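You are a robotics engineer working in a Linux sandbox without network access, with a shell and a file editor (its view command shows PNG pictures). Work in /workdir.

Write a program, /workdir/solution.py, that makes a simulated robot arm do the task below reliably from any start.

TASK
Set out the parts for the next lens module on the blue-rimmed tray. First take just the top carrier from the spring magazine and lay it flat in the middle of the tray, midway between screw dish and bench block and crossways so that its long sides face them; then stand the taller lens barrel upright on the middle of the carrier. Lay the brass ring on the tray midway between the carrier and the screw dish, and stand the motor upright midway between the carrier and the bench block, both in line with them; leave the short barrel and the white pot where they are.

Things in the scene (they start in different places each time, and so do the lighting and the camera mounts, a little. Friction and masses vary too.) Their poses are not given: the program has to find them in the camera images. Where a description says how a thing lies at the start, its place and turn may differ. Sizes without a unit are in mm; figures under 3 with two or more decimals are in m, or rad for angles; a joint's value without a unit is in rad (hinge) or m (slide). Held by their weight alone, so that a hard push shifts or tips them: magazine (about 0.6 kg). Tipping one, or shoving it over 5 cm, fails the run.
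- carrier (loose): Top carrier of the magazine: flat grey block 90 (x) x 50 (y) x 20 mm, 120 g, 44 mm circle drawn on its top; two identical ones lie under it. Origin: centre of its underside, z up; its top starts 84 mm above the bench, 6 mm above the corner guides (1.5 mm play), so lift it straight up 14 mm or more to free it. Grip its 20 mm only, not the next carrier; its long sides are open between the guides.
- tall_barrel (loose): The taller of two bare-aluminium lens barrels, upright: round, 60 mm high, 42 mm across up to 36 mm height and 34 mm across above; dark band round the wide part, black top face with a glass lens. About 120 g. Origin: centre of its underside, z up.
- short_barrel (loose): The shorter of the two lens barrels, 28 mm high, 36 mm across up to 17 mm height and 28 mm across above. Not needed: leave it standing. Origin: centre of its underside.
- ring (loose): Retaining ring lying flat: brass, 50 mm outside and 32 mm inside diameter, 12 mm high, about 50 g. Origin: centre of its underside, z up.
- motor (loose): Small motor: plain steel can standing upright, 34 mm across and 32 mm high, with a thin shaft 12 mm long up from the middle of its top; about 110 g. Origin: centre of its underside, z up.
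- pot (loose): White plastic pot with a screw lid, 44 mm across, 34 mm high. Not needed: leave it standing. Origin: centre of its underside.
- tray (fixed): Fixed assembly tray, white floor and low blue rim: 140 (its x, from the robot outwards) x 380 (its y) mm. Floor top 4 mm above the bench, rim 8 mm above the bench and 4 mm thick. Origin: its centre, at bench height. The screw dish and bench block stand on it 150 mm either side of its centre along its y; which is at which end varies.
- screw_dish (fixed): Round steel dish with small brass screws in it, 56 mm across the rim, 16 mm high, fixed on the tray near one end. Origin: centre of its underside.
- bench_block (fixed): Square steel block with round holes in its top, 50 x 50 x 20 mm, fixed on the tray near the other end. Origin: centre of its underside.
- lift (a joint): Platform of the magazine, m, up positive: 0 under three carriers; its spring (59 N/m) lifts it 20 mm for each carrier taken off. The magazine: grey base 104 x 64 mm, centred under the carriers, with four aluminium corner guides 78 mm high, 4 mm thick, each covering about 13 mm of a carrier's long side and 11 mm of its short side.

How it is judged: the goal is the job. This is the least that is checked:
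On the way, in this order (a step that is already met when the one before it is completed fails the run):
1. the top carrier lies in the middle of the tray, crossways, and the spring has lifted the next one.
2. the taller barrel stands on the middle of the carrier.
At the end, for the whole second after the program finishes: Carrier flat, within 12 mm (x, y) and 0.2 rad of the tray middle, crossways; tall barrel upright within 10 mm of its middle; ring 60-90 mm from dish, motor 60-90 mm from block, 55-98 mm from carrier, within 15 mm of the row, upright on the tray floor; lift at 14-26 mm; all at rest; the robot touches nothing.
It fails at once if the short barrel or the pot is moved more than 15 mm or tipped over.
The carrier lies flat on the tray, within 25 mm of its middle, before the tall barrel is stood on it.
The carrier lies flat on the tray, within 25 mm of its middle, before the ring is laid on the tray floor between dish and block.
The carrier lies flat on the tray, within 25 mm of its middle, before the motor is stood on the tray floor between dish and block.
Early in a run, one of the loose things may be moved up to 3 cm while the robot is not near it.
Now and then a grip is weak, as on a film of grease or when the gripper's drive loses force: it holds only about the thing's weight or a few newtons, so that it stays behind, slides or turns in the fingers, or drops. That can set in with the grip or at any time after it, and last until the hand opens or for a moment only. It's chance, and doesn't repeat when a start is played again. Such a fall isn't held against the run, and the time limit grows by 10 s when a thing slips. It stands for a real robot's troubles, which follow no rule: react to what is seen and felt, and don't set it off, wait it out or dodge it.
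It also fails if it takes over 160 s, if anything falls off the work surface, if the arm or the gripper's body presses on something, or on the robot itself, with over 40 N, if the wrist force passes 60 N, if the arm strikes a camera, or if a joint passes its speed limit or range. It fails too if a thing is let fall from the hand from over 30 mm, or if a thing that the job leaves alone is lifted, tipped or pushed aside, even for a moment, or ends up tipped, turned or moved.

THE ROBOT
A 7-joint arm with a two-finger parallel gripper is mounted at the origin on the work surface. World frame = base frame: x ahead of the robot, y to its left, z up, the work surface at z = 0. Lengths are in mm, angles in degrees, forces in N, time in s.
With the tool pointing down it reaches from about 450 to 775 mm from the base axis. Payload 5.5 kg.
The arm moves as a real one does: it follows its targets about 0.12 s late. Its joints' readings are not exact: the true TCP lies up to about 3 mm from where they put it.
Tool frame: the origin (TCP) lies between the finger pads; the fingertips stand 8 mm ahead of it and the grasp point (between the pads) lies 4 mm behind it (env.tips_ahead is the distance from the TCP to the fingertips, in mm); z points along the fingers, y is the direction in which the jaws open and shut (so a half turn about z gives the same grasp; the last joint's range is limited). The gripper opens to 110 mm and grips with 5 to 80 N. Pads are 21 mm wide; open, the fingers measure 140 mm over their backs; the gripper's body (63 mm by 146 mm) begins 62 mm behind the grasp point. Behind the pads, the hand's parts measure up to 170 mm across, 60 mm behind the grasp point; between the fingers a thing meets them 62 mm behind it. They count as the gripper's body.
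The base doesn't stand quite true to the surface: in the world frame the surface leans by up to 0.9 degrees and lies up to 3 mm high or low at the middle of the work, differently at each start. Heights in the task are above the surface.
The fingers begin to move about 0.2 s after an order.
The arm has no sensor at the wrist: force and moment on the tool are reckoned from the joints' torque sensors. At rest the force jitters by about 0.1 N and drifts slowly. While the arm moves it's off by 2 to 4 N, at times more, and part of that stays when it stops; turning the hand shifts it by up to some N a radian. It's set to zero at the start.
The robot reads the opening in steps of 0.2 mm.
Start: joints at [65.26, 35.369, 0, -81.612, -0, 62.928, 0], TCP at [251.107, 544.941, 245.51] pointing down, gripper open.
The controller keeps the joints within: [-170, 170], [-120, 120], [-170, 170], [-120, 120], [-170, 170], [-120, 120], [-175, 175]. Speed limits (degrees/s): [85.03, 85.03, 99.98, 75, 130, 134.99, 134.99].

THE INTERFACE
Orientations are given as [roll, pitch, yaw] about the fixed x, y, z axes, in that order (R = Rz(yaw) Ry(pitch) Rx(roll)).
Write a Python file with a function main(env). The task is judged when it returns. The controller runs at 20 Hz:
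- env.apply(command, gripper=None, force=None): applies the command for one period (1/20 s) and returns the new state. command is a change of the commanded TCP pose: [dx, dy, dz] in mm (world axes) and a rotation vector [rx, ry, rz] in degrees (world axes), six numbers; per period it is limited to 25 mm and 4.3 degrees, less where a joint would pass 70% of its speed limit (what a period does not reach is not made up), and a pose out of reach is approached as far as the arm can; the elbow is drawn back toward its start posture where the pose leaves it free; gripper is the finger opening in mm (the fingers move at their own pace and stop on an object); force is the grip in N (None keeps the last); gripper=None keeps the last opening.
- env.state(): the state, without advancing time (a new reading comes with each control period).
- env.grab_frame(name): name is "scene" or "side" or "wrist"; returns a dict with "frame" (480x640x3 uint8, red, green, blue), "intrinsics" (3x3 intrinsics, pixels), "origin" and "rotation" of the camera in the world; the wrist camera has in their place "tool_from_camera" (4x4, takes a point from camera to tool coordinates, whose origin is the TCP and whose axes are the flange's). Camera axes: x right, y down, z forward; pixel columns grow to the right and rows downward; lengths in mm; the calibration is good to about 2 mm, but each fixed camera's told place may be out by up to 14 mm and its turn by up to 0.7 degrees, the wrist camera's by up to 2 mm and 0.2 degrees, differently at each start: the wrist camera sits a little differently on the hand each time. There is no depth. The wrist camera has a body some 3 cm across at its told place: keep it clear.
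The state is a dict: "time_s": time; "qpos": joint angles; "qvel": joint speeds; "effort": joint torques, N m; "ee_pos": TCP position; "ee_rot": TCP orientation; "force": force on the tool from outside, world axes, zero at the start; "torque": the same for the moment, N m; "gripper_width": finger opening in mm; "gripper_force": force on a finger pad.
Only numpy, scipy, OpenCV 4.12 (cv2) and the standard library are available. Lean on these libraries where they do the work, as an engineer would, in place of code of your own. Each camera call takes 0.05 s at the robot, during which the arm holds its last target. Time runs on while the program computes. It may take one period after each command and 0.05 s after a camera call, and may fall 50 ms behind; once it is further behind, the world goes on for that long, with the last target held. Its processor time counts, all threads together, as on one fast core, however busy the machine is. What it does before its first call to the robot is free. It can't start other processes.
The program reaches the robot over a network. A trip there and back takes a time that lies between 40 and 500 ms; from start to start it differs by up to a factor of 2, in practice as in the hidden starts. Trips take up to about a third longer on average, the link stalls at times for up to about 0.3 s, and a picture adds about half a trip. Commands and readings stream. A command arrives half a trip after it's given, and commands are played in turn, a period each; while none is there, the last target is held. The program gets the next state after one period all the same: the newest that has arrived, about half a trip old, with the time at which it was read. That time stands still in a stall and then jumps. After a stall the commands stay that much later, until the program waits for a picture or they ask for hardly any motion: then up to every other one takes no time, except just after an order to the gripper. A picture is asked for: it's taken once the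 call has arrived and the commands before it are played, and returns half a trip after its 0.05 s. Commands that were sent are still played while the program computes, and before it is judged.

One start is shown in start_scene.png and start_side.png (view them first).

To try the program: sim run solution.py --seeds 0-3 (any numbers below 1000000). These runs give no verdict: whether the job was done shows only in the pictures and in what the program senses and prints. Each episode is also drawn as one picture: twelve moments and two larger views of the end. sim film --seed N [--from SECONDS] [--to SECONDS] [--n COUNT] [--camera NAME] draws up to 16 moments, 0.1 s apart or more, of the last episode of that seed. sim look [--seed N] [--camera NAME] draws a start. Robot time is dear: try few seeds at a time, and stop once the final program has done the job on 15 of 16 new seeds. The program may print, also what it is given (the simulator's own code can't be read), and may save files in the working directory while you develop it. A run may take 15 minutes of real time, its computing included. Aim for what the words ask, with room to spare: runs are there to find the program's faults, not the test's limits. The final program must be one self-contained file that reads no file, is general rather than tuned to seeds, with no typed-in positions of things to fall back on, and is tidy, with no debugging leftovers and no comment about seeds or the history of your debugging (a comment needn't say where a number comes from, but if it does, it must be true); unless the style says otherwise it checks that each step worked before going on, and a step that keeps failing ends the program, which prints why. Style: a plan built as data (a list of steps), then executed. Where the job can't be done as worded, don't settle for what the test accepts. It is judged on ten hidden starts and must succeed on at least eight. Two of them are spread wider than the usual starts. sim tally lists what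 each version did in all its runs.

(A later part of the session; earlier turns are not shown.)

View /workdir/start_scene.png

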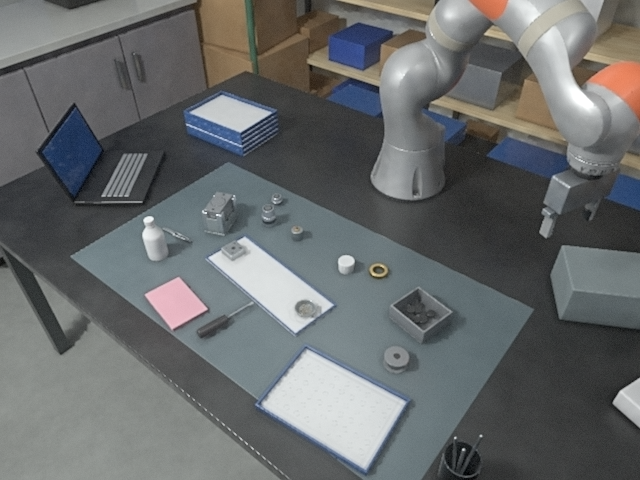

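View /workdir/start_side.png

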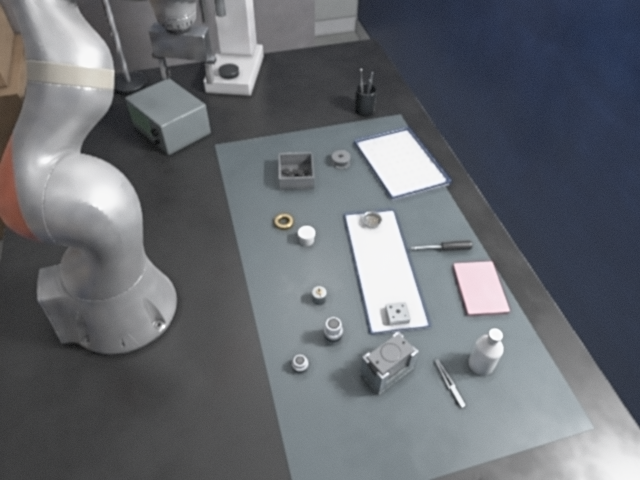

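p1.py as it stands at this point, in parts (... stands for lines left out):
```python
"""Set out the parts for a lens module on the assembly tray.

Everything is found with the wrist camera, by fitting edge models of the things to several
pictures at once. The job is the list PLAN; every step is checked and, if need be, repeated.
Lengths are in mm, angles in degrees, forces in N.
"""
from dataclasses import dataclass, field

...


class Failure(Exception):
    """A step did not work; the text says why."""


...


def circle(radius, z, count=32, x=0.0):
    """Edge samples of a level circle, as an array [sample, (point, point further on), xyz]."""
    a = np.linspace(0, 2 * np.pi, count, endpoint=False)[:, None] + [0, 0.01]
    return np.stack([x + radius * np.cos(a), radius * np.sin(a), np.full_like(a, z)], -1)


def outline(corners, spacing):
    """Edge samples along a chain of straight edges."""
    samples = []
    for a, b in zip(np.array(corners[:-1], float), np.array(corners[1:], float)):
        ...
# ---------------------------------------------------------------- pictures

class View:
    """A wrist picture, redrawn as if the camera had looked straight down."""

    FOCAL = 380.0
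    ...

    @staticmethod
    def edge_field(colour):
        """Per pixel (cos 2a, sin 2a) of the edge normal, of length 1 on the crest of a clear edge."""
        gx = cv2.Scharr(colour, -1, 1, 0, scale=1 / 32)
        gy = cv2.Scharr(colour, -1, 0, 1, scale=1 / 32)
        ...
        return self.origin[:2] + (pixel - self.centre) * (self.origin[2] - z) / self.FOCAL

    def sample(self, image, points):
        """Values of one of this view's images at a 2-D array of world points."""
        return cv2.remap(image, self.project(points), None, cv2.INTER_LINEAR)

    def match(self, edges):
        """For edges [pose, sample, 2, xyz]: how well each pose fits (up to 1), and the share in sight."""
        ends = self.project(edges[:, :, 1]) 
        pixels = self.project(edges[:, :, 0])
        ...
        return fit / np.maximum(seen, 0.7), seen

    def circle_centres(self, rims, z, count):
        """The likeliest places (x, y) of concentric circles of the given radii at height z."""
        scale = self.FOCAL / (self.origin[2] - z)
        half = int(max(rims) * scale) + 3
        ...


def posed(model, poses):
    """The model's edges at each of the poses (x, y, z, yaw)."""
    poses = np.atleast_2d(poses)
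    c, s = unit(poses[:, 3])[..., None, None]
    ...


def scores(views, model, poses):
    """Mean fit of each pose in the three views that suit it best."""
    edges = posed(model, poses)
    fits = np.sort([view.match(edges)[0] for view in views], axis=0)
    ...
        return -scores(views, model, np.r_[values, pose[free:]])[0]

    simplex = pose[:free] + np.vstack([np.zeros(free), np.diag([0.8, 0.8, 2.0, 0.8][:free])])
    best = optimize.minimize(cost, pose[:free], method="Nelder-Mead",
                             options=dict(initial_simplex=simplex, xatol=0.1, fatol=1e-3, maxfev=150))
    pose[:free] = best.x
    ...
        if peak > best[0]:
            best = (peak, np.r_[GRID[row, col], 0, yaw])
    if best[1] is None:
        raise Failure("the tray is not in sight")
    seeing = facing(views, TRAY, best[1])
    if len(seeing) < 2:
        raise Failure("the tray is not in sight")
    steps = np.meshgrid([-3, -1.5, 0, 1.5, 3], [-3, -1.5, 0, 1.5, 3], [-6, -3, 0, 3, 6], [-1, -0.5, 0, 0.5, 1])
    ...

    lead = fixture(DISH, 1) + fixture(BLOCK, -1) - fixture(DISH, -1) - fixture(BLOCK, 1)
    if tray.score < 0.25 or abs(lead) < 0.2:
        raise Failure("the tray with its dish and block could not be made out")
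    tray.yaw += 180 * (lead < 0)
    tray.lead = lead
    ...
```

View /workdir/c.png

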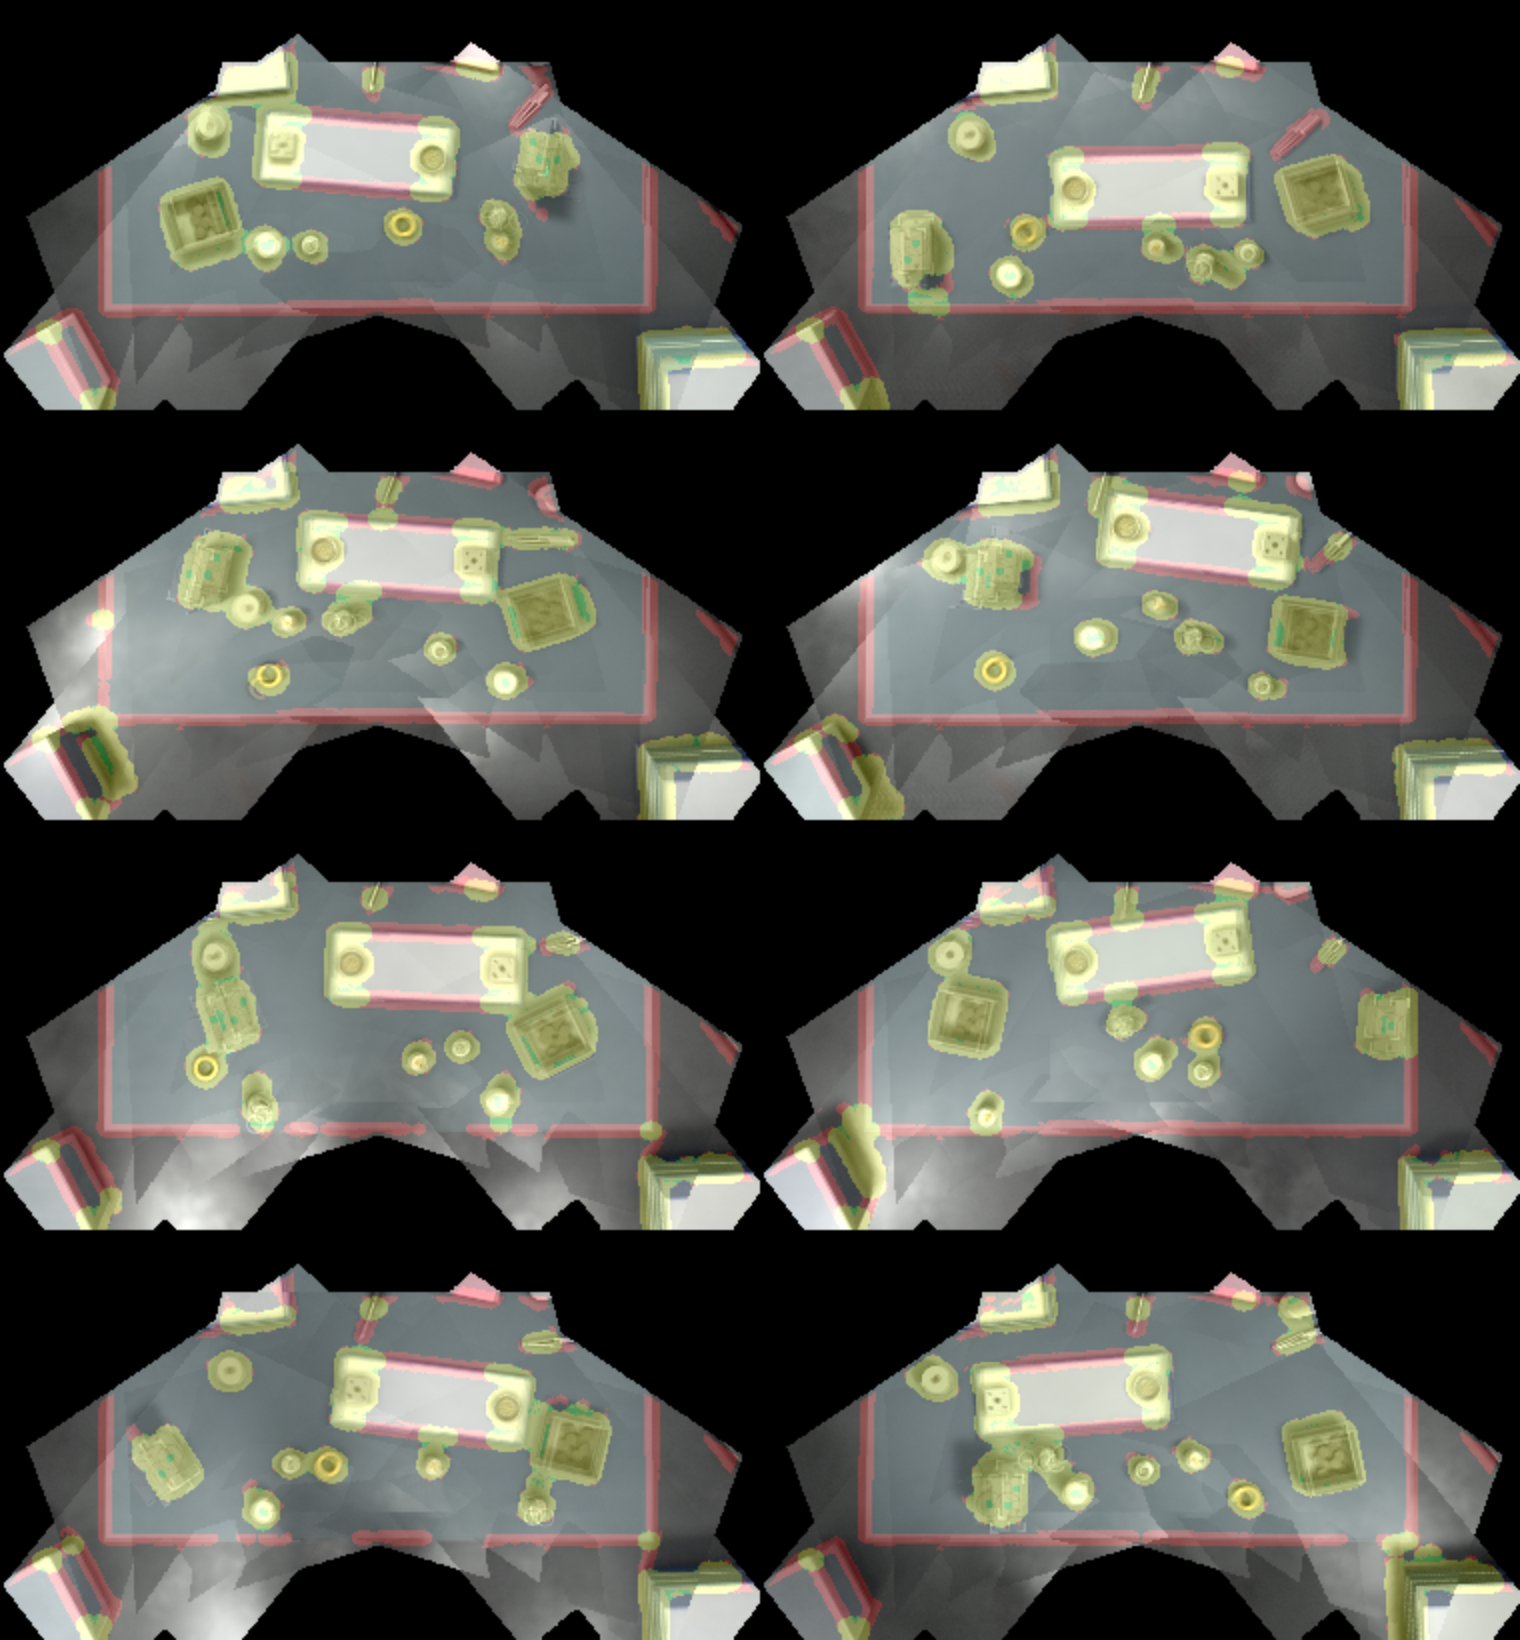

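```bash
cd /workdir; cat > solution.py <<'E'
"""Set out the parts for a lens module on the assembly tray.

Everything is found with the wrist camera, by fitting edge models of the things to several
pictures at once. The job is the list PLAN; every step is checked and, if need be, repeated.
Lengths are in mm, angles in degrees, forces in N.
"""
from dataclasses import dataclass

import cv2
import numpy as np
from scipy import ndimage, optimize
from scipy.spatial.transform import Rotation

cv2.setNumThreads(1)


class Failure(Exception):
    """A step did not work; the text says why."""


# ---------------------------------------------------------------- geometry and models

def unit(angle):
    return np.array([np.cos(np.radians(angle)), np.sin(np.radians(angle))])


def bearing(vector):
    return np.degrees(np.arctan2(vector[1], vector[0]))


def wrap(angle, period=360):
    return (angle + period / 2) % period - period / 2


def turn(yaw):
    c, s = unit(yaw)
    return np.array([[c, -s, 0], [s, c, 0], [0, 0, 1]])


def gap(a, b):
    """Horizontal distance."""
    return np.linalg.norm(np.asarray(a)[..., :2] - np.asarray(b)[..., :2], axis=-1)


def circle(radius, z, count=32, x=0.0):
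    """Edge samples of a level circle, as an array [sample, (point, point further on), xyz]."""
    a = np.linspace(0, 2 * np.pi, count, endpoint=False)[:, None] + [0, 0.01]
    return np.stack([x + radius * np.cos(a), radius * np.sin(a), np.full_like(a, z)], -1)


def outline(corners, spacing):
    """Edge samples along a chain of straight edges."""
    samples = []
    for a, b in zip(np.array(corners[:-1], float), np.array(corners[1:], float)):
        count = max(round(np.linalg.norm(b - a) / spacing), 2)
        share = (np.arange(count)[:, None] + [0.5, 0.51]) / count
        samples.append(a + share[..., None] * (b - a))
    return np.concatenate(samples)


def rectangle(length, width, z, spacing=6):
    x, y = length / 2, width / 2
    return outline([(x, y, z), (-x, y, z), (-x, -y, z), (x, -y, z), (x, y, z)], spacing)


@dataclass(frozen=True)
class Model:
    edges: np.ndarray       # origin at the centre of the underside
    top: float = 0.0        # height of the top face
    rims: tuple = ()        # radii of the circles on the top face
    radius: float = 0.0     # largest radius
    height: float = 0.0     # overall height
    face: str = ""          # what the top looks like, see face_fits
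    round: bool = False


def turned_part(top, rims, radius, height, face, *more_edges):
    edges = np.concatenate([circle(r, top) for r in rims] + list(more_edges))
    return Model(edges, top, rims, radius, height, face, round=True)


MODELS = {
    "carrier": Model(np.concatenate([rectangle(90, 50, 20), circle(22, 20, 48),
                                     circle(3.5, 20, 10, 36), circle(3.5, 20, 10, -36)]),
                     20, (22,), 52, 20, "plain"),
    "ring": turned_part(12, (25, 16), 25, 12, "brass"),
    "motor": turned_part(32, (17,), 17, 44, "brass boss", circle(7, 33, 16)),
    "tall_barrel": turned_part(60, (17, 14), 21, 60, "lens", circle(21, 36, 16)),
    "short_barrel": turned_part(28, (14, 11), 18, 28, "lens", circle(18, 17, 16)),
    "pot": turned_part(34, (22,), 22, 34, "plain"),
}
TRAY = Model(np.concatenate([rectangle(140, 380, 8, 12), rectangle(132, 372, 8, 12)]))
DISH = Model(circle(28, 16), round=True)
BLOCK = Model(rectangle(50, 50, 20))
TRAY_FLOOR, TRAY_RIM, FIXTURE_OFFSET = 4, 8, 150
MAGAZINE_SEAT, MAGAZINE_TOP = 64, 84    # underside and top of the top carrier
CLUTTER_HEIGHT = 55                     # assumed for things that have no model

PAD_WIDTH, PAD_LENGTH, FINGER_THICKNESS, TIPS_AHEAD = 21, 25, 15, 8
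BODY_SIZE, BODY_ABOVE_TIPS = np.array([63, 170]), 72
OPEN = 110


# ---------------------------------------------------------------- pictures

class View:
    """A wrist picture, redrawn as if the camera had looked straight down."""

    FOCAL = 380.0
    LAST_ROW = 378      # the gripper's body fills the picture below this

    def __init__(self, frame, intrinsics, camera, hidden=()):
        self.origin = camera[:3, 3]
        level = np.diag([self.FOCAL, self.FOCAL, -1.0]) @ camera[:3, :3] @ np.linalg.inv(intrinsics)
        frame = np.float32(frame[:self.LAST_ROW])
        rows, cols = frame.shape[:2]
        corners = cv2.perspectiveTransform(np.float32([[(0, 0), (cols, 0), (cols, rows), (0, rows)]]), level)[0]
        self.centre = -corners.min(0)
        warp = np.array([[1, 0, self.centre[0]], [0, 1, self.centre[1]], [0, 0, 1]]) @ level
        size = tuple(int(n) for n in np.ptp(corners, axis=0))
        clear = np.full((rows, cols), 255, np.uint8)
        for polygon in hidden:
            cv2.fillPoly(clear, [polygon], 0)
        clear = cv2.erode(cv2.warpPerspective(clear, warp, size), np.ones((5, 5), np.uint8), borderValue=0)
        self.clear = np.float32(clear == 255)
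        self.colour = cv2.warpPerspective(frame, warp, size, borderMode=cv2.BORDER_REPLICATE)
        self.edges = self.edge_field(self.colour) * self.clear[..., None]

    @staticmethod
    def edge_field(colour):
        """Per pixel (cos 2a, sin 2a) of the edge normal, of length 1 on the crest of a clear edge."""
        gx = cv2.Scharr(colour, -1, 1, 0, scale=1 / 32)
        gy = cv2.Scharr(colour, -1, 0, 1, scale=1 / 32)
        mean = np.full((1, 3), 1 / 3)
        xx, yy, xy = (cv2.GaussianBlur(cv2.transform(p, mean), (0, 0), 0.8) for p in (gx * gx, gy * gy, gx * gy))
        power = xx + yy + 6
        scale = np.sqrt(power * cv2.dilate(power, np.ones((3, 3), np.uint8)))
        return np.dstack([(xx - yy) / scale, 2 * xy / scale])

    def project(self, points):
        offset = points - self.origin
        return np.float32(offset[..., :2] * (-self.FOCAL / offset[..., 2:]) + self.centre)

    def sample(self, image, points):
        """Values of one of this view's images at a 2-D array of world points."""
        return cv2.remap(image, self.project(points), None, cv2.INTER_LINEAR)

    def match(self, edges):
        """For edges [pose, sample, 2, xyz]: how well each pose fits (up to 1), and the share in sight."""
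        pixels = self.project(edges[:, :, 0])
        along = self.project(edges[:, :, 1]) - pixels
        angle = 2 * np.arctan2(along[..., 1], along[..., 0])
        found = cv2.remap(self.edges, pixels, None, cv2.INTER_LINEAR)
        seen = cv2.remap(self.clear, pixels, None, cv2.INTER_LINEAR).mean(1)
        fit = -(found[..., 0] * np.cos(angle) + found[..., 1] * np.sin(angle)).mean(1)
        return fit / np.maximum(seen, 0.6), seen

    def circle_centres(self, rims, z, count=8):
        """The likeliest places (x, y) of concentric circles of the given radii at height z."""
        scale = self.FOCAL / (self.origin[2] - z)
        half = int(max(rims) * scale) + 3
        v, u = np.mgrid[-half:half + 1, -half:half + 1]
        weight = sum(np.exp(-0.5 * (np.hypot(u, v) - r * scale) ** 2) / r for r in rims)
        angle = 2 * np.arctan2(v, u)
        votes = sum(cv2.filter2D(self.edges[..., i], -1, np.float32(weight * wave(angle) / weight.sum()),
                                 borderType=cv2.BORDER_CONSTANT) for i, wave in enumerate((np.cos, np.sin)))
        rows, cols = np.nonzero((votes == cv2.dilate(votes, np.ones((15, 15), np.uint8))) & (votes > 0.15))
        best = np.argsort(-votes[rows, cols])[:count]
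        return [self.origin[:2] + (np.array([cols[i], rows[i]]) - self.centre) / scale for i in best]


@dataclass
class Shot:
    """A wrist picture with the state of the arm when it was taken."""
    frame: np.ndarray
    intrinsics: np.ndarray
    mount: np.ndarray       # the camera's told pose in the tool frame
    tool: np.ndarray
    opening: float

    def view(self, mount_error):
        mount = self.mount.copy()
        mount[:3, 3] -= mount_error
        fingers = []
        for side in (1, -1):
            box = np.array([(x, side * (self.opening / 2 + y), z) for x in (-12, 12)
                            for y in (-0.5, FINGER_THICKNESS + 1) for z in (TIPS_AHEAD + 1, -70)])
            pixels = (box - mount[:3, 3]) @ mount[:3, :3] @ self.intrinsics.T
            fingers.append(cv2.convexHull(np.int32(pixels[:, :2] / pixels[:, 2:])))
        return View(self.frame, self.intrinsics, self.tool @ mount, fingers)


# ---------------------------------------------------------------- finding things

@dataclass
class Sighting:
    pos: np.ndarray
    yaw: float = 0.0
    score: float = 0.0

    @property
    def pose(self):
        return np.r_[self.pos, self.yaw]

    def point(self, local):
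        return self.pos + np.asarray(local, float) @ turn(self.yaw).T


def posed(model, poses):
    """The model's edges at each of the poses (x, y, z, yaw)."""
    poses = np.atleast_2d(poses)
    c, s = unit(poses[:, 3])[..., None, None]
    x, y, z = np.moveaxis(model.edges, -1, 0)
    return np.stack([c * x - s * y, s * x + c * y, z + 0 * c], -1) + poses[:, None, None, :3]


def scores(views, model, poses):
    """Mean fit of each pose in the three views that suit it best."""
    edges = posed(model, poses)
    return np.sort([view.match(edges)[0] for view in views], axis=0)[-3:].mean(0)


def facing(views, model, pose, share=0.5):
    edges = posed(model, pose)
    return [view for view in views if view.match(edges)[1][0] > share]


def refine(views, model, pose, *offsets):
    """The best fit near a pose, starting from the best of a grid of offsets in x, y, z and yaw."""
    if offsets:
        poses = pose + np.stack(np.meshgrid(*offsets), -1).reshape(-1, 4)
        pose = poses[scores(views, model, poses).argmax()]
    pose = np.array(pose, float)
    free = 3 if model.round else 4
    simplex = pose[:free] + np.vstack([np.zeros(free), np.diag([0.8, 0.8, 2.0, 0.8][:free])])
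    best = optimize.minimize(lambda values: -scores(views, model, np.r_[values, pose[free:]])[0], pose[:free],
                             method="Nelder-Mead",
                             options=dict(initial_simplex=simplex, xatol=0.1, fatol=1e-3, maxfev=150))
    pose[:free] = best.x
    return Sighting(pose[:3], pose[3], -best.fun)


def span(reach, step):
    return np.arange(-reach, reach + step / 2, step)


def face_fits(view, model, pos):
    """Whether the colours of the top face suit the model; this tells similar outlines apart."""
    def colours(radius):
        return view.sample(view.colour, (circle(radius, model.top, 24)[:, 0] + pos)[None])[0]

    def brass(radius):
        red, _, blue = colours(radius).T
        return np.median((red - blue) / (red + 1)) > 0.12

    def brightness(radius):
        return np.median(colours(radius).mean(1))

    outer, inner = model.rims[0], model.rims[-1]
    if model.face == "brass":
        return brass((outer + inner) / 2)
    if brass(outer - 2) or brass(5) != (model.face == "brass boss"):
        return False
    if model.face == "lens":
        return brightness((outer + inner) / 2) > 1.08 * brightness(inner - 1.7)
    if model.face == "plain":
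        grey = np.array([colours(outer * share).mean(1) for share in (0.2, 0.4, 0.6, 0.8)])
        return np.median(grey.std(0) / (grey.mean(0) + 1)) < 0.06
    return True


def find(views, name, base_z, near=None, reach=np.inf, slack=9):
    """The best fit of a thing whose underside is within about `slack` of base_z, or None."""
    model = MODELS[name]
    starts = []
    for view in views:
        for xy in view.circle_centres(model.rims, base_z + model.top):
            pose = np.r_[xy, base_z, 0]
            if near is not None and gap(xy, near) > reach or not face_fits(view, model, pose[:3]):
                continue
            seeing = facing(views, model, pose)
            if not seeing:
                continue
            if not model.round:
                poses = pose + np.outer(np.arange(0, 180, 2.0), [0, 0, 0, 1])
                pose = poses[scores([view], model, poses).argmax()]
            ray = pose[:3] + [0, 0, model.top] - view.origin
            poses = pose + np.outer(span(slack, 1.5), np.r_[ray / ray[2], 0])
            fit = scores(seeing, model, poses)
            starts.append((fit.max(), poses[fit.argmax()], seeing))
    starts.sort(key=lambda start: -start[0])
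    fits = [refine(seeing, model, pose) for _, pose, seeing in starts[:3]]
    fits = [fit for fit in fits if fit.score > 0.33 and abs(fit.pos[2] - base_z) < slack + 5]
    return max(fits, key=lambda fit: fit.score, default=None)


def find_mount_error(shots):
    """How far the camera sits from its told place, judged by where it shows the finger pads."""
    shot = shots[-1]
    upright = np.diag([1.0, -1, -1, 1])
    view = View(np.median([s.frame for s in shots], axis=0), shot.intrinsics, upright @ shot.mount)
    x, tip, heel = PAD_WIDTH / 2, -TIPS_AHEAD, PAD_LENGTH - TIPS_AHEAD
    pads = [outline([(-x, y, heel), (-x, y, tip), (x, y, tip), (x, y, heel)], 1.5)
            for y in (shot.opening / 2, -shot.opening / 2)]
    fit = refine([view], Model(np.concatenate(pads), round=True), np.zeros(4), *[span(3, 0.75)] * 3, [0])
    return upright[:3, :3] @ fit.pos if fit.score > 0.4 else np.zeros(3)


CELL = 4.0
GRID = np.stack(np.meshgrid(np.arange(100, 920, CELL), np.arange(-760, 760, CELL), indexing="ij"), -1)


def grid_at(z):
    return np.dstack([GRID, np.full(GRID.shape[:2], z)])


def cells(points):
    """Index into GRID of the cells under the points."""
    index = np.clip(np.round((points[..., :2] - GRID[0, 0]) / CELL).astype(int), 0, np.array(GRID.shape[:2]) - 1)
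    return index[..., 0], index[..., 1]


def disc(radius):
    size = 2 * round(radius / CELL) + 1
    return cv2.getStructuringElement(cv2.MORPH_ELLIPSE, (size, size))


def find_tray(views):
    """The tray, with its yaw such that its y points from the bench block to the screw dish."""
    points = grid_at(TRAY_RIM)
    rgb = np.array([view.sample(view.colour, points) for view in views])
    valid = np.array([view.sample(view.clear, points) > 0.99 for view in views])
    blue = np.clip((rgb[..., 2] - rgb[..., 1]) / (rgb[..., 2] + 20), 0, 0.2) * valid
    blue = cv2.GaussianBlur(np.float32(blue.sum(0) / np.maximum(valid.sum(0), 1)), (0, 0), 1)
    peaks = []
    for yaw in span(60, 2):
        rim = np.int32(np.round(rectangle(136, 376, 0, CELL)[:, 0] @ turn(yaw).T / CELL)) + 52
        kernel = np.zeros((105, 105), np.float32)
        np.add.at(kernel, (rim[:, 0], rim[:, 1]), 1)
        _, peak, _, (col, row) = cv2.minMaxLoc(cv2.filter2D(blue, -1, kernel, borderType=cv2.BORDER_CONSTANT))
        peaks.append((peak, *GRID[row, col], 0, yaw))
    pose = np.array(max(peaks)[1:])
    seeing = facing(views, TRAY, pose, 0.4)
    if len(seeing) < 2:
        raise Failure("the tray is not in sight")
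    tray = refine(seeing, TRAY, pose, span(3, 1.5), span(3, 1.5), span(6, 3), span(1, 0.5))

    def fixture(model, side):
        return refine(views, model, np.r_[tray.point([0, side * FIXTURE_OFFSET, TRAY_FLOOR]), tray.yaw]).score

    lead = fixture(DISH, 1) + fixture(BLOCK, -1) - fixture(DISH, -1) - fixture(BLOCK, 1)
    if tray.score < 0.3 or abs(lead) < 0.15:
        raise Failure("the tray with its dish and block could not be made out")
    tray.yaw += 180 * (lead < 0)
    return tray


def find_clutter(views, known):
    """Points (x, y) of patches that show edges in every view and are none of the known points."""
    points = grid_at(20)
    busy, seen = np.ones(GRID.shape[:2], bool), np.zeros(GRID.shape[:2], bool)
    for view in views:
        density = cv2.blur(np.float32(np.hypot(view.edges[..., 0], view.edges[..., 1]) > 0.6), (5, 5))
        valid = cv2.erode(view.sample(view.clear, points), disc(8)) > 0.99
        busy &= (cv2.dilate(view.sample(density, points), disc(12)) > 0.15) | ~valid
        seen |= valid
    explained = np.zeros(GRID.shape[:2], np.uint8)
    explained[cells(known)] = 1
    patches = cv2.morphologyEx(np.uint8(busy & seen), cv2.MORPH_CLOSE, disc(8))
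    patches[cv2.dilate(explained, disc(12)) > 0] = 0
    return GRID[cv2.dilate(cv2.erode(patches, disc(24)), disc(16)) > 0]


# ---------------------------------------------------------------- keeping clear of things

REACH = (415, 770)
CLEARANCE = 10          # between a carried thing and whatever it passes over


def solid(at, height, radius=None, size=None):
    """Points (x, y, height above the bench) filling a disc or a rectangle."""
    if radius:
        local = np.concatenate([circle(r, 0, 40)[:, 0] for r in np.arange(radius, 0, -3.0)])
    else:
        axes = [np.linspace(-side / 2, side / 2, int(side / 3) + 2) for side in size]
        local = np.stack(np.meshgrid(*axes, [0]), -1).reshape(-1, 3)
    return np.c_[at.point(local)[:, :2], np.full(len(local), height)]


def box_distance(points, half_size):
    outside = np.abs(points) - half_size
    return np.linalg.norm(np.maximum(outside, 0), axis=1) + np.minimum(outside.max(1), 0)


def hand_room(obstacles, xy, yaw, tips, opening):
    """Least sideways distance from the hand, its fingertips `tips` above the bench, to the obstacles."""
    near = obstacles[gap(obstacles, xy) < 130]
    local = np.abs((near[:, :2] - xy[:2]) @ turn(yaw)[:2, :2])
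    fingers = box_distance(local[near[:, 2] > tips - 3] - [0, (opening + FINGER_THICKNESS) / 2],
                           np.array([PAD_WIDTH, FINGER_THICKNESS]) / 2)
    body = box_distance(local[near[:, 2] > tips + BODY_ABOVE_TIPS - 6], BODY_SIZE / 2)
    return min(fingers.min(initial=np.inf), body.min(initial=np.inf))


def home_yaw(xy):
    """The hand's yaw with the last joint in the middle of its range."""
    return 180 + bearing(xy)


def roomiest_yaw(obstacles, xy, tips, opening, preferred):
    """The hand's yaw that leaves it ample room and is near the preferred one; and that room."""
    yaws = preferred + span(180, 5)
    yaws = yaws[np.abs(yaws - home_yaw(xy)) < 110]
    room = np.array([hand_room(obstacles, xy, yaw, tips, opening) for yaw in yaws])
    best = np.argmax(np.minimum(room, 18) - 0.02 * np.abs(yaws - preferred))
    return yaws[best], room[best]


def low_route(obstacles, start, end, radius, width, tips):
    """A route (x, y, height of the underside) that keeps a carried thing low, so that a fall does little harm."""
    heights = np.zeros(GRID.shape[:2], np.float32)
    np.maximum.at(heights, cells(obstacles), obstacles[:, 2])
    needed = CLEARANCE + np.max([cv2.dilate(heights, disc(radius + 10)),
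                                 cv2.dilate(heights, disc(width / 2 + FINGER_THICKNESS + 10)) - tips,
                                 cv2.dilate(heights, disc(100)) - tips - BODY_ABOVE_TIPS], axis=0)
    vias = np.vstack([(start[:2] + end[:2]) / 2, GRID[::5, ::5].reshape(-1, 2)])
    vias = vias[gap(vias, start) + gap(vias, end) < gap(start, end) + 250][:, None]
    share = np.linspace(0, 1, 70)[:, None]
    routes = np.concatenate([start[:2] + share * (vias - start[:2]), vias + share[1:] * (end[:2] - vias)], axis=1)
    lift = needed[cells(routes)]
    radii = np.linalg.norm(routes, axis=2)
    beyond = np.maximum(REACH[0] - radii, 0) + np.maximum(radii - REACH[1], 0)
    steps = gap(routes[:, 1:], routes[:, :-1])
    best = np.argmin((steps * (1 + lift / 10 + 20 * beyond)[:, 1:]).sum(1))
    along = np.r_[0, np.cumsum(steps[best])]
    ramps = lift[best] - np.maximum(np.abs(along[:, None] - along) - 8, 0)
    return np.c_[routes[best], ramps.max(1)]


# ---------------------------------------------------------------- the arm

class Arm:
    """Moves the hand, pointing down, through poses (x, y, z, yaw)."""

    PERIOD = 0.05
    TURN_SPEED, REACH_SPEED = 75, 170
    GRIP_FORCE = 30

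    def __init__(self, env):
        self.env = env
        self.state = env.state()
        self.pose = np.zeros(4)
        self.sync()

    def sync(self):
        """Take the pose the resting arm reports as the commanded one."""
        pos = np.array(self.state["ee_pos"], float)
        self.pose = np.r_[pos, home_yaw(pos) + wrap(self.state["ee_rot"][2] - home_yaw(pos))]

    @property
    def opening(self):
        return self.state["gripper_width"]

    def step(self, pose, **gripper):
        change = pose - self.pose
        self.state = self.env.apply(np.r_[change[:3], 0, 0, change[3]], **gripper)
        self.pose = np.array(pose, float)

    def rest(self, periods):
        for _ in range(periods):
            self.step(self.pose)

    def settle(self):
        """Wait until the readings show the arm at its commanded pose."""
        for _ in range(30):
            self.rest(1)
            if np.linalg.norm(self.state["ee_pos"] - self.pose[:3]) < 0.3:
                break

    def follow(self, poses, speed, stop=None):
        """Pass smoothly through the poses. Returns False if stop() cut the move short."""
        poses = np.vstack([self.pose, poses])
        legs = np.diff(poses, axis=0)
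        outward = np.diff(np.linalg.norm(poses[:, :2], axis=1))
        times = np.r_[0, np.cumsum(np.max([np.linalg.norm(legs[:, :3], axis=1) / speed,
                                           np.abs(legs[:, 3]) / self.TURN_SPEED,
                                           np.abs(outward) / self.REACH_SPEED], axis=0) + 1e-9)]
        ticks = np.arange(-3, times[-1] / self.PERIOD + 4) * self.PERIOD
        track = np.stack([np.interp(ticks, times, axis) for axis in poses.T], -1)
        for pose in ndimage.uniform_filter1d(track, 7, axis=0, mode="nearest")[1:]:
            self.step(pose)
            if stop and stop():
                return False
        return True

    def move_z(self, z, speed, stop=None):
        return self.follow([*self.pose[:2], z, self.pose[3]], speed, stop)

    def travel(self, pose, safe_z):
        """Go to a pose on an arc about the base, rising to safe_z first."""
        if self.pose[2] < safe_z - 1:
            self.move_z(safe_z, 180)
        ends = [(np.hypot(*p[:2]), bearing(p), p[2], p[3]) for p in (self.pose, pose)]
        radius, angle, z, yaw = np.linspace(*ends, 20).T
        self.follow(np.c_[(radius * unit(angle)).T, z, yaw], 320)

    def touch_down(self, lowest):
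        """Creep down until something pushes back, and ease off again. Returns whether it did."""
        self.settle()
        forces = []
        while self.pose[2] > lowest:
            last = self.state["time_s"]
            self.step(self.pose - [0, 0, 0.35, 0])
            for _ in range(10):
                if self.state["time_s"] > last:
                    break
                self.rest(1)
            forces.append(self.state["force"][2])
            if forces[-1] - min(forces[-12:]) > 4:
                self.step(np.r_[self.pose[:2], self.state["ee_pos"][2] + 0.3, self.pose[3]])
                return True
        return False

    def set_jaws(self, opening, wait=True):
        """Order an opening, and wait for the fingers to get there or to stop on something."""
        self.step(self.pose, gripper=opening, force=self.GRIP_FORCE)
        start, still_since, last = self.state["time_s"], self.state["time_s"], self.opening
        while wait and abs(self.opening - opening) > 1.5:
            self.rest(1)
            now = self.state["time_s"]
            if abs(self.opening - last) > 0.3:
                still_since, last = now, self.opening
            if now - start > 1.0 and now - still_since > 0.25:
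                break

    def shoot(self):
        self.rest(5)
        picture = self.env.grab_frame("wrist")
        self.state = self.env.state()
        tool = np.eye(4)
        tool[:3, :3] = Rotation.from_euler("xyz", self.state["ee_rot"], degrees=True).as_matrix()
        tool[:3, 3] = self.state["ee_pos"]
        if np.linalg.norm(tool[:3, 3] - self.pose[:3]) > 1.5:
            self.settle()
            self.sync()
        return Shot(picture["frame"], np.array(picture["intrinsics"]), np.array(picture["tool_from_camera"]),
                    tool, self.opening)


# ---------------------------------------------------------------- the job

@dataclass(frozen=True)
class Grip:
    width: float        # of the thing between the pads
    tips: float         # height of the fingertips above its underside


GRIPS = {"carrier": Grip(50, 5.5), "tall_barrel": Grip(34, 39.5), "ring": Grip(50, 3), "motor": Grip(34, 8)}
JAW_PLAY = 16           # the jaws open this much wider than the thing
SAFE_HEIGHT = 130       # of the TCP above the bench, for moves with an empty hand
SHIFT_MARGIN = 30       # how far a thing may have been moved since it was last seen
TOLERANCE, YAW_TOLERANCE = 5, 5


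class Job:
    """What is known of the scene, and the actions that the plan is made of."""

    def __init__(self, env):
        self.arm = Arm(env)
        self.mount_error = np.zeros(3)
        self.things = {}
        self.fresh = set()          # things seen in the latest close look
        self.tray = self.magazine = self.plane = self.clutter = None
        self.surveys = 0

    # ---- knowledge of the scene

    def bench_z(self, xy):
        xy = np.asarray(xy)[..., :2]
        return self.tray.pos[2] + (xy - self.tray.pos[:2]) @ self.plane

    def height_of(self, pos):
        return pos[2] - self.bench_z(pos)

    def obstacles(self, without=None, cautious=False):
        """Points (x, y, height above the bench) of everything standing about."""
        tray = self.tray
        rim = tray.point(rectangle(136, 376, 0, 3)[:, 0])
        rim[:, 2] = TRAY_RIM
        parts = [rim, solid(self.magazine, MAGAZINE_TOP, size=(104, 64)),
                 solid(Sighting(tray.point([0, FIXTURE_OFFSET, 0])), TRAY_FLOOR + 16, radius=28),
                 solid(Sighting(tray.point([0, -FIXTURE_OFFSET, 0]), tray.yaw), TRAY_FLOOR + 20, size=(50, 50)),
                 np.c_[self.clutter, np.full(len(self.clutter), CLUTTER_HEIGHT)]]
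        for name, thing in self.things.items():
            model = MODELS[name]
            margin = SHIFT_MARGIN * (cautious and name not in self.fresh and not self.on_tray(thing.pos))
            shape = dict(radius=model.radius + margin) if model.round else dict(size=(90, 50))
            if name != without:
                parts.append(solid(thing, self.height_of(thing.pos) + model.height, **shape))
        return np.concatenate(parts)

    def on_tray(self, pos):
        return np.all(np.abs((pos[:2] - self.tray.pos[:2]) @ turn(self.tray.yaw)[:2, :2]) < [70, 190])

    def look(self, pose):
        self.arm.travel(pose, min(pose[2], self.bench_z(pose) + SAFE_HEIGHT))
        return self.arm.shoot().view(self.mount_error)

    def hover_pose(self, name, pos, yaw):
        z = max(pos[2] + MODELS[name].top + 60, self.bench_z(pos) + SAFE_HEIGHT)
        return np.r_[pos[:2], z, yaw]

    def look_closely(self, name, pos, yaw):
        """Two views of a place, the second from straight above it."""
        above = self.hover_pose(name, pos, yaw)
        sides = [above + np.r_[side * 75 * unit(yaw + 90), 45, 0] for side in (1, -1)]
        return [self.look(min(sides, key=lambda p: abs(np.hypot(*p[:2]) - 560))), self.look(above)]

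    def update_neighbours(self, views, name):
        self.fresh = set()
        for other, thing in self.things.items():
            if other == name or other == "carrier" or self.on_tray(thing.pos):
                continue
            seeing = facing(views, MODELS[other], thing.pose, 0.3)
            found = seeing and find(seeing, other, thing.pos[2], thing.pos, SHIFT_MARGIN + 10, slack=4)
            if found and found.score > 0.45:
                self.things[other] = found
                self.fresh.add(other)

    # ---- steps

    def survey(self):
        """Sweep the camera over the bench and find everything."""
        self.arm.set_jaws(OPEN, wait=False)
        angles = np.linspace(56, -56, 9) * (1 if self.arm.pose[1] > 0 else -1)
        radii = np.resize(np.roll([465, 570], self.surveys), len(angles))
        self.surveys += 1
        shots = []
        for angle, radius in zip(angles, radii):
            self.arm.travel(np.r_[radius * unit(angle), 320, 180 + angle], SAFE_HEIGHT)
            shots.append(self.arm.shoot())
        self.mount_error = find_mount_error(shots)
        views = [shot.view(self.mount_error) for shot in shots]
        self.tray = find_tray(views)
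        bases = {name: MAGAZINE_SEAT * (name == "carrier") for name in MODELS}
        for name, base in bases.items():
            self.things[name] = find(views, name, self.tray.pos[2] + base)
            if not self.things[name]:
                raise Failure(f"the {name} was not found")
        offsets = np.array([self.things[name].pos - self.tray.pos - [0, 0, base] for name, base in bases.items()])
        self.plane = np.linalg.lstsq(np.vstack([offsets[:, :2], 100 * np.eye(2)]), np.r_[offsets[:, 2], 0, 0])[0]
        self.magazine = self.things["carrier"]
        self.clutter = np.zeros((0, 2))
        self.clutter = find_clutter(views, np.vstack([self.obstacles(), solid(self.tray, 0, size=(140, 380))]))

    def check_magazine(self):
        """The spring must have brought the next carrier up to the top."""
        seat = self.magazine.pos
        view = self.look(self.hover_pose("carrier", seat + [0, 0, 50], home_yaw(seat)))
        if not find([view], "carrier", seat[2], seat, 40, slack=3):
            raise Failure("no carrier has come up to the top of the magazine")

    def goal(self, on, towards):
        """Where a thing's underside is to go."""
        if on == "carrier":
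            carrier = self.things["carrier"].pos
            return Sighting(np.r_[carrier[:2], self.bench_z(carrier) + TRAY_FLOOR + MODELS["carrier"].top])
        xy = self.tray.pos[:2]
        if towards:
            fixture = self.tray.point([0, {"screw_dish": 1, "bench_block": -1}[towards] * FIXTURE_OFFSET, 0])
            xy = (self.things["carrier"].pos[:2] + fixture[:2]) / 2
        return Sighting(np.r_[xy, self.bench_z(xy) + TRAY_FLOOR], self.tray.yaw)

    def put(self, thing, on, towards=None):
        """Fetch a thing, set it down at its goal and see that it is there."""
        goal = self.goal(on, towards)
        self.locate(thing, goal)
        if self.misplacement(thing, goal):
            self.pick(thing, goal)
            self.carry(thing, goal)
            self.set_down(thing, goal.pos[2])
            self.confirm(thing, goal)

    def misplacement(self, name, goal):
        """What is wrong with the thing's pose, or None."""
        thing = self.things[name]
        if gap(thing.pos, goal.pos) > TOLERANCE or abs(thing.pos[2] - goal.pos[2]) > 8:
            return f"the {name} is {np.linalg.norm(thing.pos - goal.pos):.0f} mm from its place"
        if not MODELS[name].round and abs(wrap(thing.yaw - goal.yaw, 180)) > YAW_TOLERANCE:
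            return f"the {name} lies askew"
        return None

    def grasp_yaw(self, name, goal):
        """The hand's yaw for gripping a thing, and the room it has then."""
        thing, grip = self.things[name], GRIPS[name]
        obstacles = self.obstacles(without=name)
        tips, opening = self.height_of(thing.pos) + grip.tips, grip.width + JAW_PLAY
        if MODELS[name].round:
            preferred = self.arm.pose[3] if gap(self.arm.pose, thing.pos) < 45 else home_yaw(thing.pos)
            return roomiest_yaw(obstacles, thing.pos, tips, opening, preferred)
        yaw = home_yaw(thing.pos) + wrap(thing.yaw - home_yaw(thing.pos), 180)
        return yaw, np.inf if tips > MAGAZINE_SEAT - 10 else hand_room(obstacles, thing.pos, yaw, tips, opening)

    def locate(self, name, goal):
        """Measure a thing's pose from close by."""
        self.arm.set_jaws(OPEN, wait=False)
        thing = self.things[name]
        views = self.look_closely(name, thing.pos, self.grasp_yaw(name, goal)[0])
        found = find(views, name, thing.pos[2], thing.pos, 70)
        if not found:
            raise Failure(f"the {name} is not where it was")
        self.things[name] = found
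        if name == "carrier" and self.height_of(found.pos) > MAGAZINE_SEAT - 10:
            self.magazine = found
        self.update_neighbours(views, name)

    def pick(self, name, goal):
        """Grip a thing, lift it free and see that it came along."""
        arm, thing, grip = self.arm, self.things[name], GRIPS[name]
        yaw, room = self.grasp_yaw(name, goal)
        opening = grip.width + JAW_PLAY - 2 * np.clip(6 - room, 0, 4)
        if room < -3:
            raise Failure(f"there is no room for the fingers beside the {name}")
        arm.set_jaws(opening, wait=False)
        arm.follow(self.hover_pose(name, thing.pos, yaw), 150)
        arm.set_jaws(opening)
        z = thing.pos[2] + grip.tips + TIPS_AHEAD
        unloaded = arm.state["force"][2]

        def blocked():
            return arm.state["force"][2] - unloaded > 12

        if not (arm.move_z(thing.pos[2] + MODELS[name].top + TIPS_AHEAD + 6, 130, blocked)
                and arm.move_z(z, 45, blocked)):
            arm.move_z(arm.pose[2] + 30, 130)
            raise Failure(f"the hand met something on its way down to the {name}")
        arm.settle()
        arm.set_jaws(0)
        if abs(arm.opening - grip.width) > 4:
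            self.let_go(name)
            raise Failure(f"the fingers closed to {arm.opening:.0f} mm on the {name}")
        in_magazine = self.height_of(thing.pos) > MAGAZINE_SEAT - 10
        arm.move_z(z + CLEARANCE + 20 * in_magazine, 45)
        held = self.in_hand(name)
        if not held or self.slide(name, held) > 3:
            self.set_down(name, thing.pos[2], overshoot=0)
            raise Failure(f"the {name} slipped as it was lifted")

    def in_hand(self, name):
        """Where the gripped thing is, or None if it is not to be seen in the fingers."""
        view = self.arm.shoot().view(self.mount_error)
        if self.lost(name):
            return None
        pose = self.arm.pose - [0, 0, GRIPS[name].tips + TIPS_AHEAD, 0]
        fit = refine([view], MODELS[name], pose, span(6, 1), span(6, 1), np.arange(-18, 4, 1.5), [0])
        return fit if fit.score > 0.3 else None

    def slide(self, name, held):
        return self.arm.pose[2] - GRIPS[name].tips - TIPS_AHEAD - held.pos[2]

    def lost(self, name):
        return self.arm.opening < GRIPS[name].width - 5

    def carry(self, name, goal):
        """Bring the gripped thing to just above its goal."""
        arm, grip, model = self.arm, GRIPS[name], MODELS[name]
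        obstacles = self.obstacles(without=name, cautious=True)
        if model.round:
            yaw, _ = roomiest_yaw(obstacles, goal.pos, self.height_of(goal.pos) + grip.tips,
                                  grip.width + JAW_PLAY, arm.pose[3])
        else:
            yaw = home_yaw(goal.pos) + wrap(goal.yaw - home_yaw(goal.pos), 180)
        route = low_route(obstacles, arm.pose, goal.pos, model.radius, grip.width, grip.tips)
        route[:, 2] = np.maximum(route[:, 2], TRAY_FLOOR + CLEARANCE) + self.bench_z(route) + grip.tips + TIPS_AHEAD
        along = np.r_[0, np.cumsum(gap(route[1:], route[:-1]) + 1e-6)]
        poses = np.c_[route, np.interp(along, along[[0, -1]], [arm.pose[3], yaw])]

        def lost():
            return self.lost(name)

        rise = poses[0, 2] < arm.pose[2] + 3 or arm.move_z(poses[0, 2], 80, lost)
        if not (rise and arm.follow(poses, 140, lost)):
            self.things[name] = Sighting(np.r_[arm.state["ee_pos"][:2], self.bench_z(arm.pose)], arm.pose[3])
            self.let_go(name)
            raise Failure(f"the {name} fell on the way")

    def set_down(self, name, base_z, overshoot=7):
        """Lower the gripped thing until it stands on something at about base_z, and let go."""
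        arm = self.arm
        z = base_z + GRIPS[name].tips + TIPS_AHEAD
        held = self.in_hand(name)
        if held:
            arm.move_z(min(z + self.slide(name, held) + 4, arm.pose[2]), 60)
        if not self.lost(name):
            arm.touch_down(z - overshoot)
        self.things[name] = Sighting(np.r_[arm.pose[:2], base_z], arm.pose[3])
        self.let_go(name)

    def let_go(self, name):
        arm = self.arm
        arm.set_jaws(GRIPS[name].width + JAW_PLAY)
        arm.move_z(self.hover_pose(name, self.things[name].pos, 0)[2], 130)
        arm.set_jaws(OPEN, wait=False)

    def confirm(self, name, goal):
        found = find([self.arm.shoot().view(self.mount_error)], name, goal.pos[2], goal.pos, 40, slack=4)
        if not found:
            raise Failure(f"the {name} is not to be seen at its place")
        self.things[name] = found
        if problem := self.misplacement(name, goal):
            raise Failure(problem)


PLAN = [
    ("survey", {}),
    ("put", dict(thing="carrier", on="tray")),
    ("check_magazine", {}),
    ("put", dict(thing="tall_barrel", on="carrier")),
    ("put", dict(thing="ring", on="tray", towards="screw_dish")),
    ("put", dict(thing="motor", on="tray", towards="bench_block")),
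]
ATTEMPTS = 4


def main(env):
    job = Job(env)
    for action, details in PLAN:
        label = " ".join([action, *details.values()][:2])
        for _ in range(ATTEMPTS):
            try:
                getattr(job, action)(**details)
                print(f"{job.arm.state['time_s']:5.1f} s  {label}: done")
                break
            except Failure as failure:
                print(f"{job.arm.state['time_s']:5.1f} s  {label}: {failure}")
        else:
            print(f"Stopped: '{label}' failed {ATTEMPTS} times.")
            return
    job.arm.settle()
    print("All parts are set out.")
E
cat > tail.py <<'E'

# ======== debug harness
import pickle, time as _t
np.set_printoptions(precision=1,suppress=True,linewidth=200)
_L={'shots':[],'st':[],'ev':[]}
_main=main
def _w(cls,n,fmt):
    f=getattr(cls,n)
    def g(self,*a,**k):
        arm=self if cls is Arm else self.arm
        t0=arm.state['time_s']
        try: r=f(self,*a,**k)
        finally: _L['ev'].append((n,t0,arm.state['time_s'],a[0] if a and isinstance(a[0],str) else None))
        s=fmt(self,r,*a)
        if s: print(f"   [{arm.state['time_s']:.1f}] {n} {s}")
        return r
    setattr(cls,n,g)
def _S(s): return 'None' if not s else f'{s.pos} y{s.yaw:.1f} s{s.score:.2f}'
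_w(Arm,'shoot',lambda s,r:_L['shots'].append((s.state['time_s'],vars(r))))
_w(Job,'survey',lambda s,r:f"mount {s.mount_error} tray {_S(s.tray)} plane {s.plane*1000} "+' '.join(f'{n[:5]} {_S(t)}' for n,t in s.things.items()))
_w(Job,'locate',lambda s,r,n,*a:f"{n} {_S(s.things[n])} h={s.height_of(s.things[n].pos):.1f} fresh={len(s.fresh)}")
_w(Job,'in_hand',lambda s,r,n:f"w={s.arm.opening:.1f} F={s.arm.state['gripper_force']:.0f} "+(f"d={(r.pos-s.arm.pose[:3])[:2]} slide={s.slide(n,r):.1f} s{r.score:.2f}" if r else 'None'))
_w(Job,'confirm',lambda s,r,n,g:f"err {s.things[n].pos-g.pos} yaw {wrap(s.things[n].yaw-g.yaw,180):.1f} s{s.things[n].score:.2f}")
_w(Arm,'touch_down',lambda s,r,lo:f"{r} at {s.pose[2]-lo:.1f} above limit")
_w(Job,'carry',lambda *a:None);_w(Job,'pick',lambda *a:None);_w(Job,'set_down',lambda *a:None)
_step=Arm.step
def _st(self,pose,**k):
    _step(self,pose,**k); s=self.state
    _L['st'].append(np.r_[s['time_s'],pose,s['ee_pos'],s['force'],s['gripper_width'],s['gripper_force'],s['qpos']])
Arm.step=_st
def main(env):
    try: _main(env)
    finally:
        k=int(_L['shots'][0][1]['frame'].sum()); print('log',k); pickle.dump(_L,open(f'logs/{k}.pk','wb'))
E
mkdir -p logs; cat > go.sh <<'E'
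cat solution.py tail.py $2 > dbg.py; sim run dbg.py --seeds $1
E
cat > t4.py <<'E'
from solution import *
import pickle,glob,time
np.set_printoptions(precision=1,suppress=True)
for fn in sorted(glob.glob('data/*.pk')):
    S=[]
    for n,f,s in pickle.load(open(fn,'rb'))[2:]:
        T=np.eye(4);T[:3,:3]=Rotation.from_euler('xyz',s['ee_rot'],degrees=True).as_matrix();T[:3,3]=s['ee_pos']
        S.append(Shot(f['frame'],f['intrinsics'],f['tool_from_camera'],T,s['gripper_width']))
    t=time.time();e=find_mount_error(S);V=[s.view(e) for s in S];tr=find_tray(V);print(e,tr.pos,round(tr.score,2),end=' ')
    for n in MODELS:
        f=find(V,n,tr.pos[2]+64*(n=='carrier'));print(n[:4],f and f'{f.pos} {f.score:.2f}',end=' ')
    print(time.time()-t)
E
python3 t4.py
```

```text
[-0.3  1.4 -1.3] [613.8  42.8   0.9] 0.79 carr [ 590.2 -331.2   61.9] 0.76 ring [465.8 -50.5  -1. ] 0.84 moto [ 434.6 -246.2   -2.7] 0.68 tall [ 484.9 -238.8   -1.8] 0.80 shor [428.  135.6   2.4] 0.79 pot [431.3 225.1   2.8] 0.86 2.6235060691833496
[-0.5  1.1 -1.5] [542.9 -23.   -4.7] 0.76 carr [422.9 445.2  63.6] 0.77 ring [452.7 225.2  -4.1] 0.80 moto [426.5 -37.1  -4.7] 0.56 tall [ 393.3 -133.3   -4.7] 0.73 shor [ 410.5 -219.7   -4.9] 0.78 pot [369.8 258.8  -4.3] 0.84 2.5094494819641113
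[-1.9  0.6  0. ] [625.2 -41.2  -1.4] 0.8 carr [581.8 342.6  68.3] 0.71 ring [382.5 217.6   0.2] 0.51 moto [492.9 182.    0.1] 0.64 tall [498.3  72.2   0.1] 0.74 shor [ 432.9 -122.1   -3.7] 0.76 pot [ 373.2 -253.4   -6.1] 0.83 2.491703510284424
[ 1.1  0.9 -0.2] [ 666.3 -126.3    0.1] 0.69 carr [590.  290.8  67.8] 0.68 ring [396.4 288.4   0.4] 0.82 moto [529.2 -37.9  -1.2] 0.58 tall [ 464.4 -109.    -1.8] 0.73 shor [ 365.6 -248.4   -4.2] 0.73 pot [466.   92.9  -1.2] 0.86 2.4709153175354004
[-0.4  0.4 -1.9] [624.2 -99.6   2.3] 0.72 carr [524.1 300.8  67.4] 0.73 ring [420.9 346.6   3.3] 0.82 moto [438.8 -80.4   2.2] 0.71 tall [352.4 240.8  -2.3] 0.46 shor [ 463.2 -165.8    2.6] 0.77 pot [ 357.5 -244.4    2.3] 0.87 2.513892650604248
[ 0.2  2.2 -1.5] [654.4 -26.4  -4. ] 0.79 carr [ 511.4 -486.1   65.7] 0.78 ring [ 483.7 -133.8   -2. ] 0.84 moto [330.3 305.2   0.4] 0.73 tall [510.2  25.6  -0.3] 0.77 shor [ 413.7 -130.7   -0.1] 0.76 pot [434.5 -29.8  -1.3] 0.89 2.3955347537994385
[-0.6  1.1  0.9] [ 578.7 -107.5   -0.1] 0.76 carr [450.4 421.2  66.9] 0.74 ring [446.3  98.5   1.6] 0.85 moto [ 448.1 -109.6    2.7] 0.68 tall [ 364.8 -317.5    4.9] 0.77 shor [449.1 175.6   2.4] 0.80 pot [360.4 230.3   2.4] 0.89 2.4025063514709473
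[ 0.   1.8 -1.3] [588.  131.   -3.9] 0.72 carr [398.5 275.4  64. ] 0.68 ring [ 378.4 -217.3   -1.3] 0.80 moto [ 461.6 -111.7   -1. ] 0.63 tall [462.7 182.7  -0. ] 0.71 shor [437.5 -12.7  -0.7] 0.71 pot [398.1 123.9  -0.9] 0.84 2.3918163776397705
```

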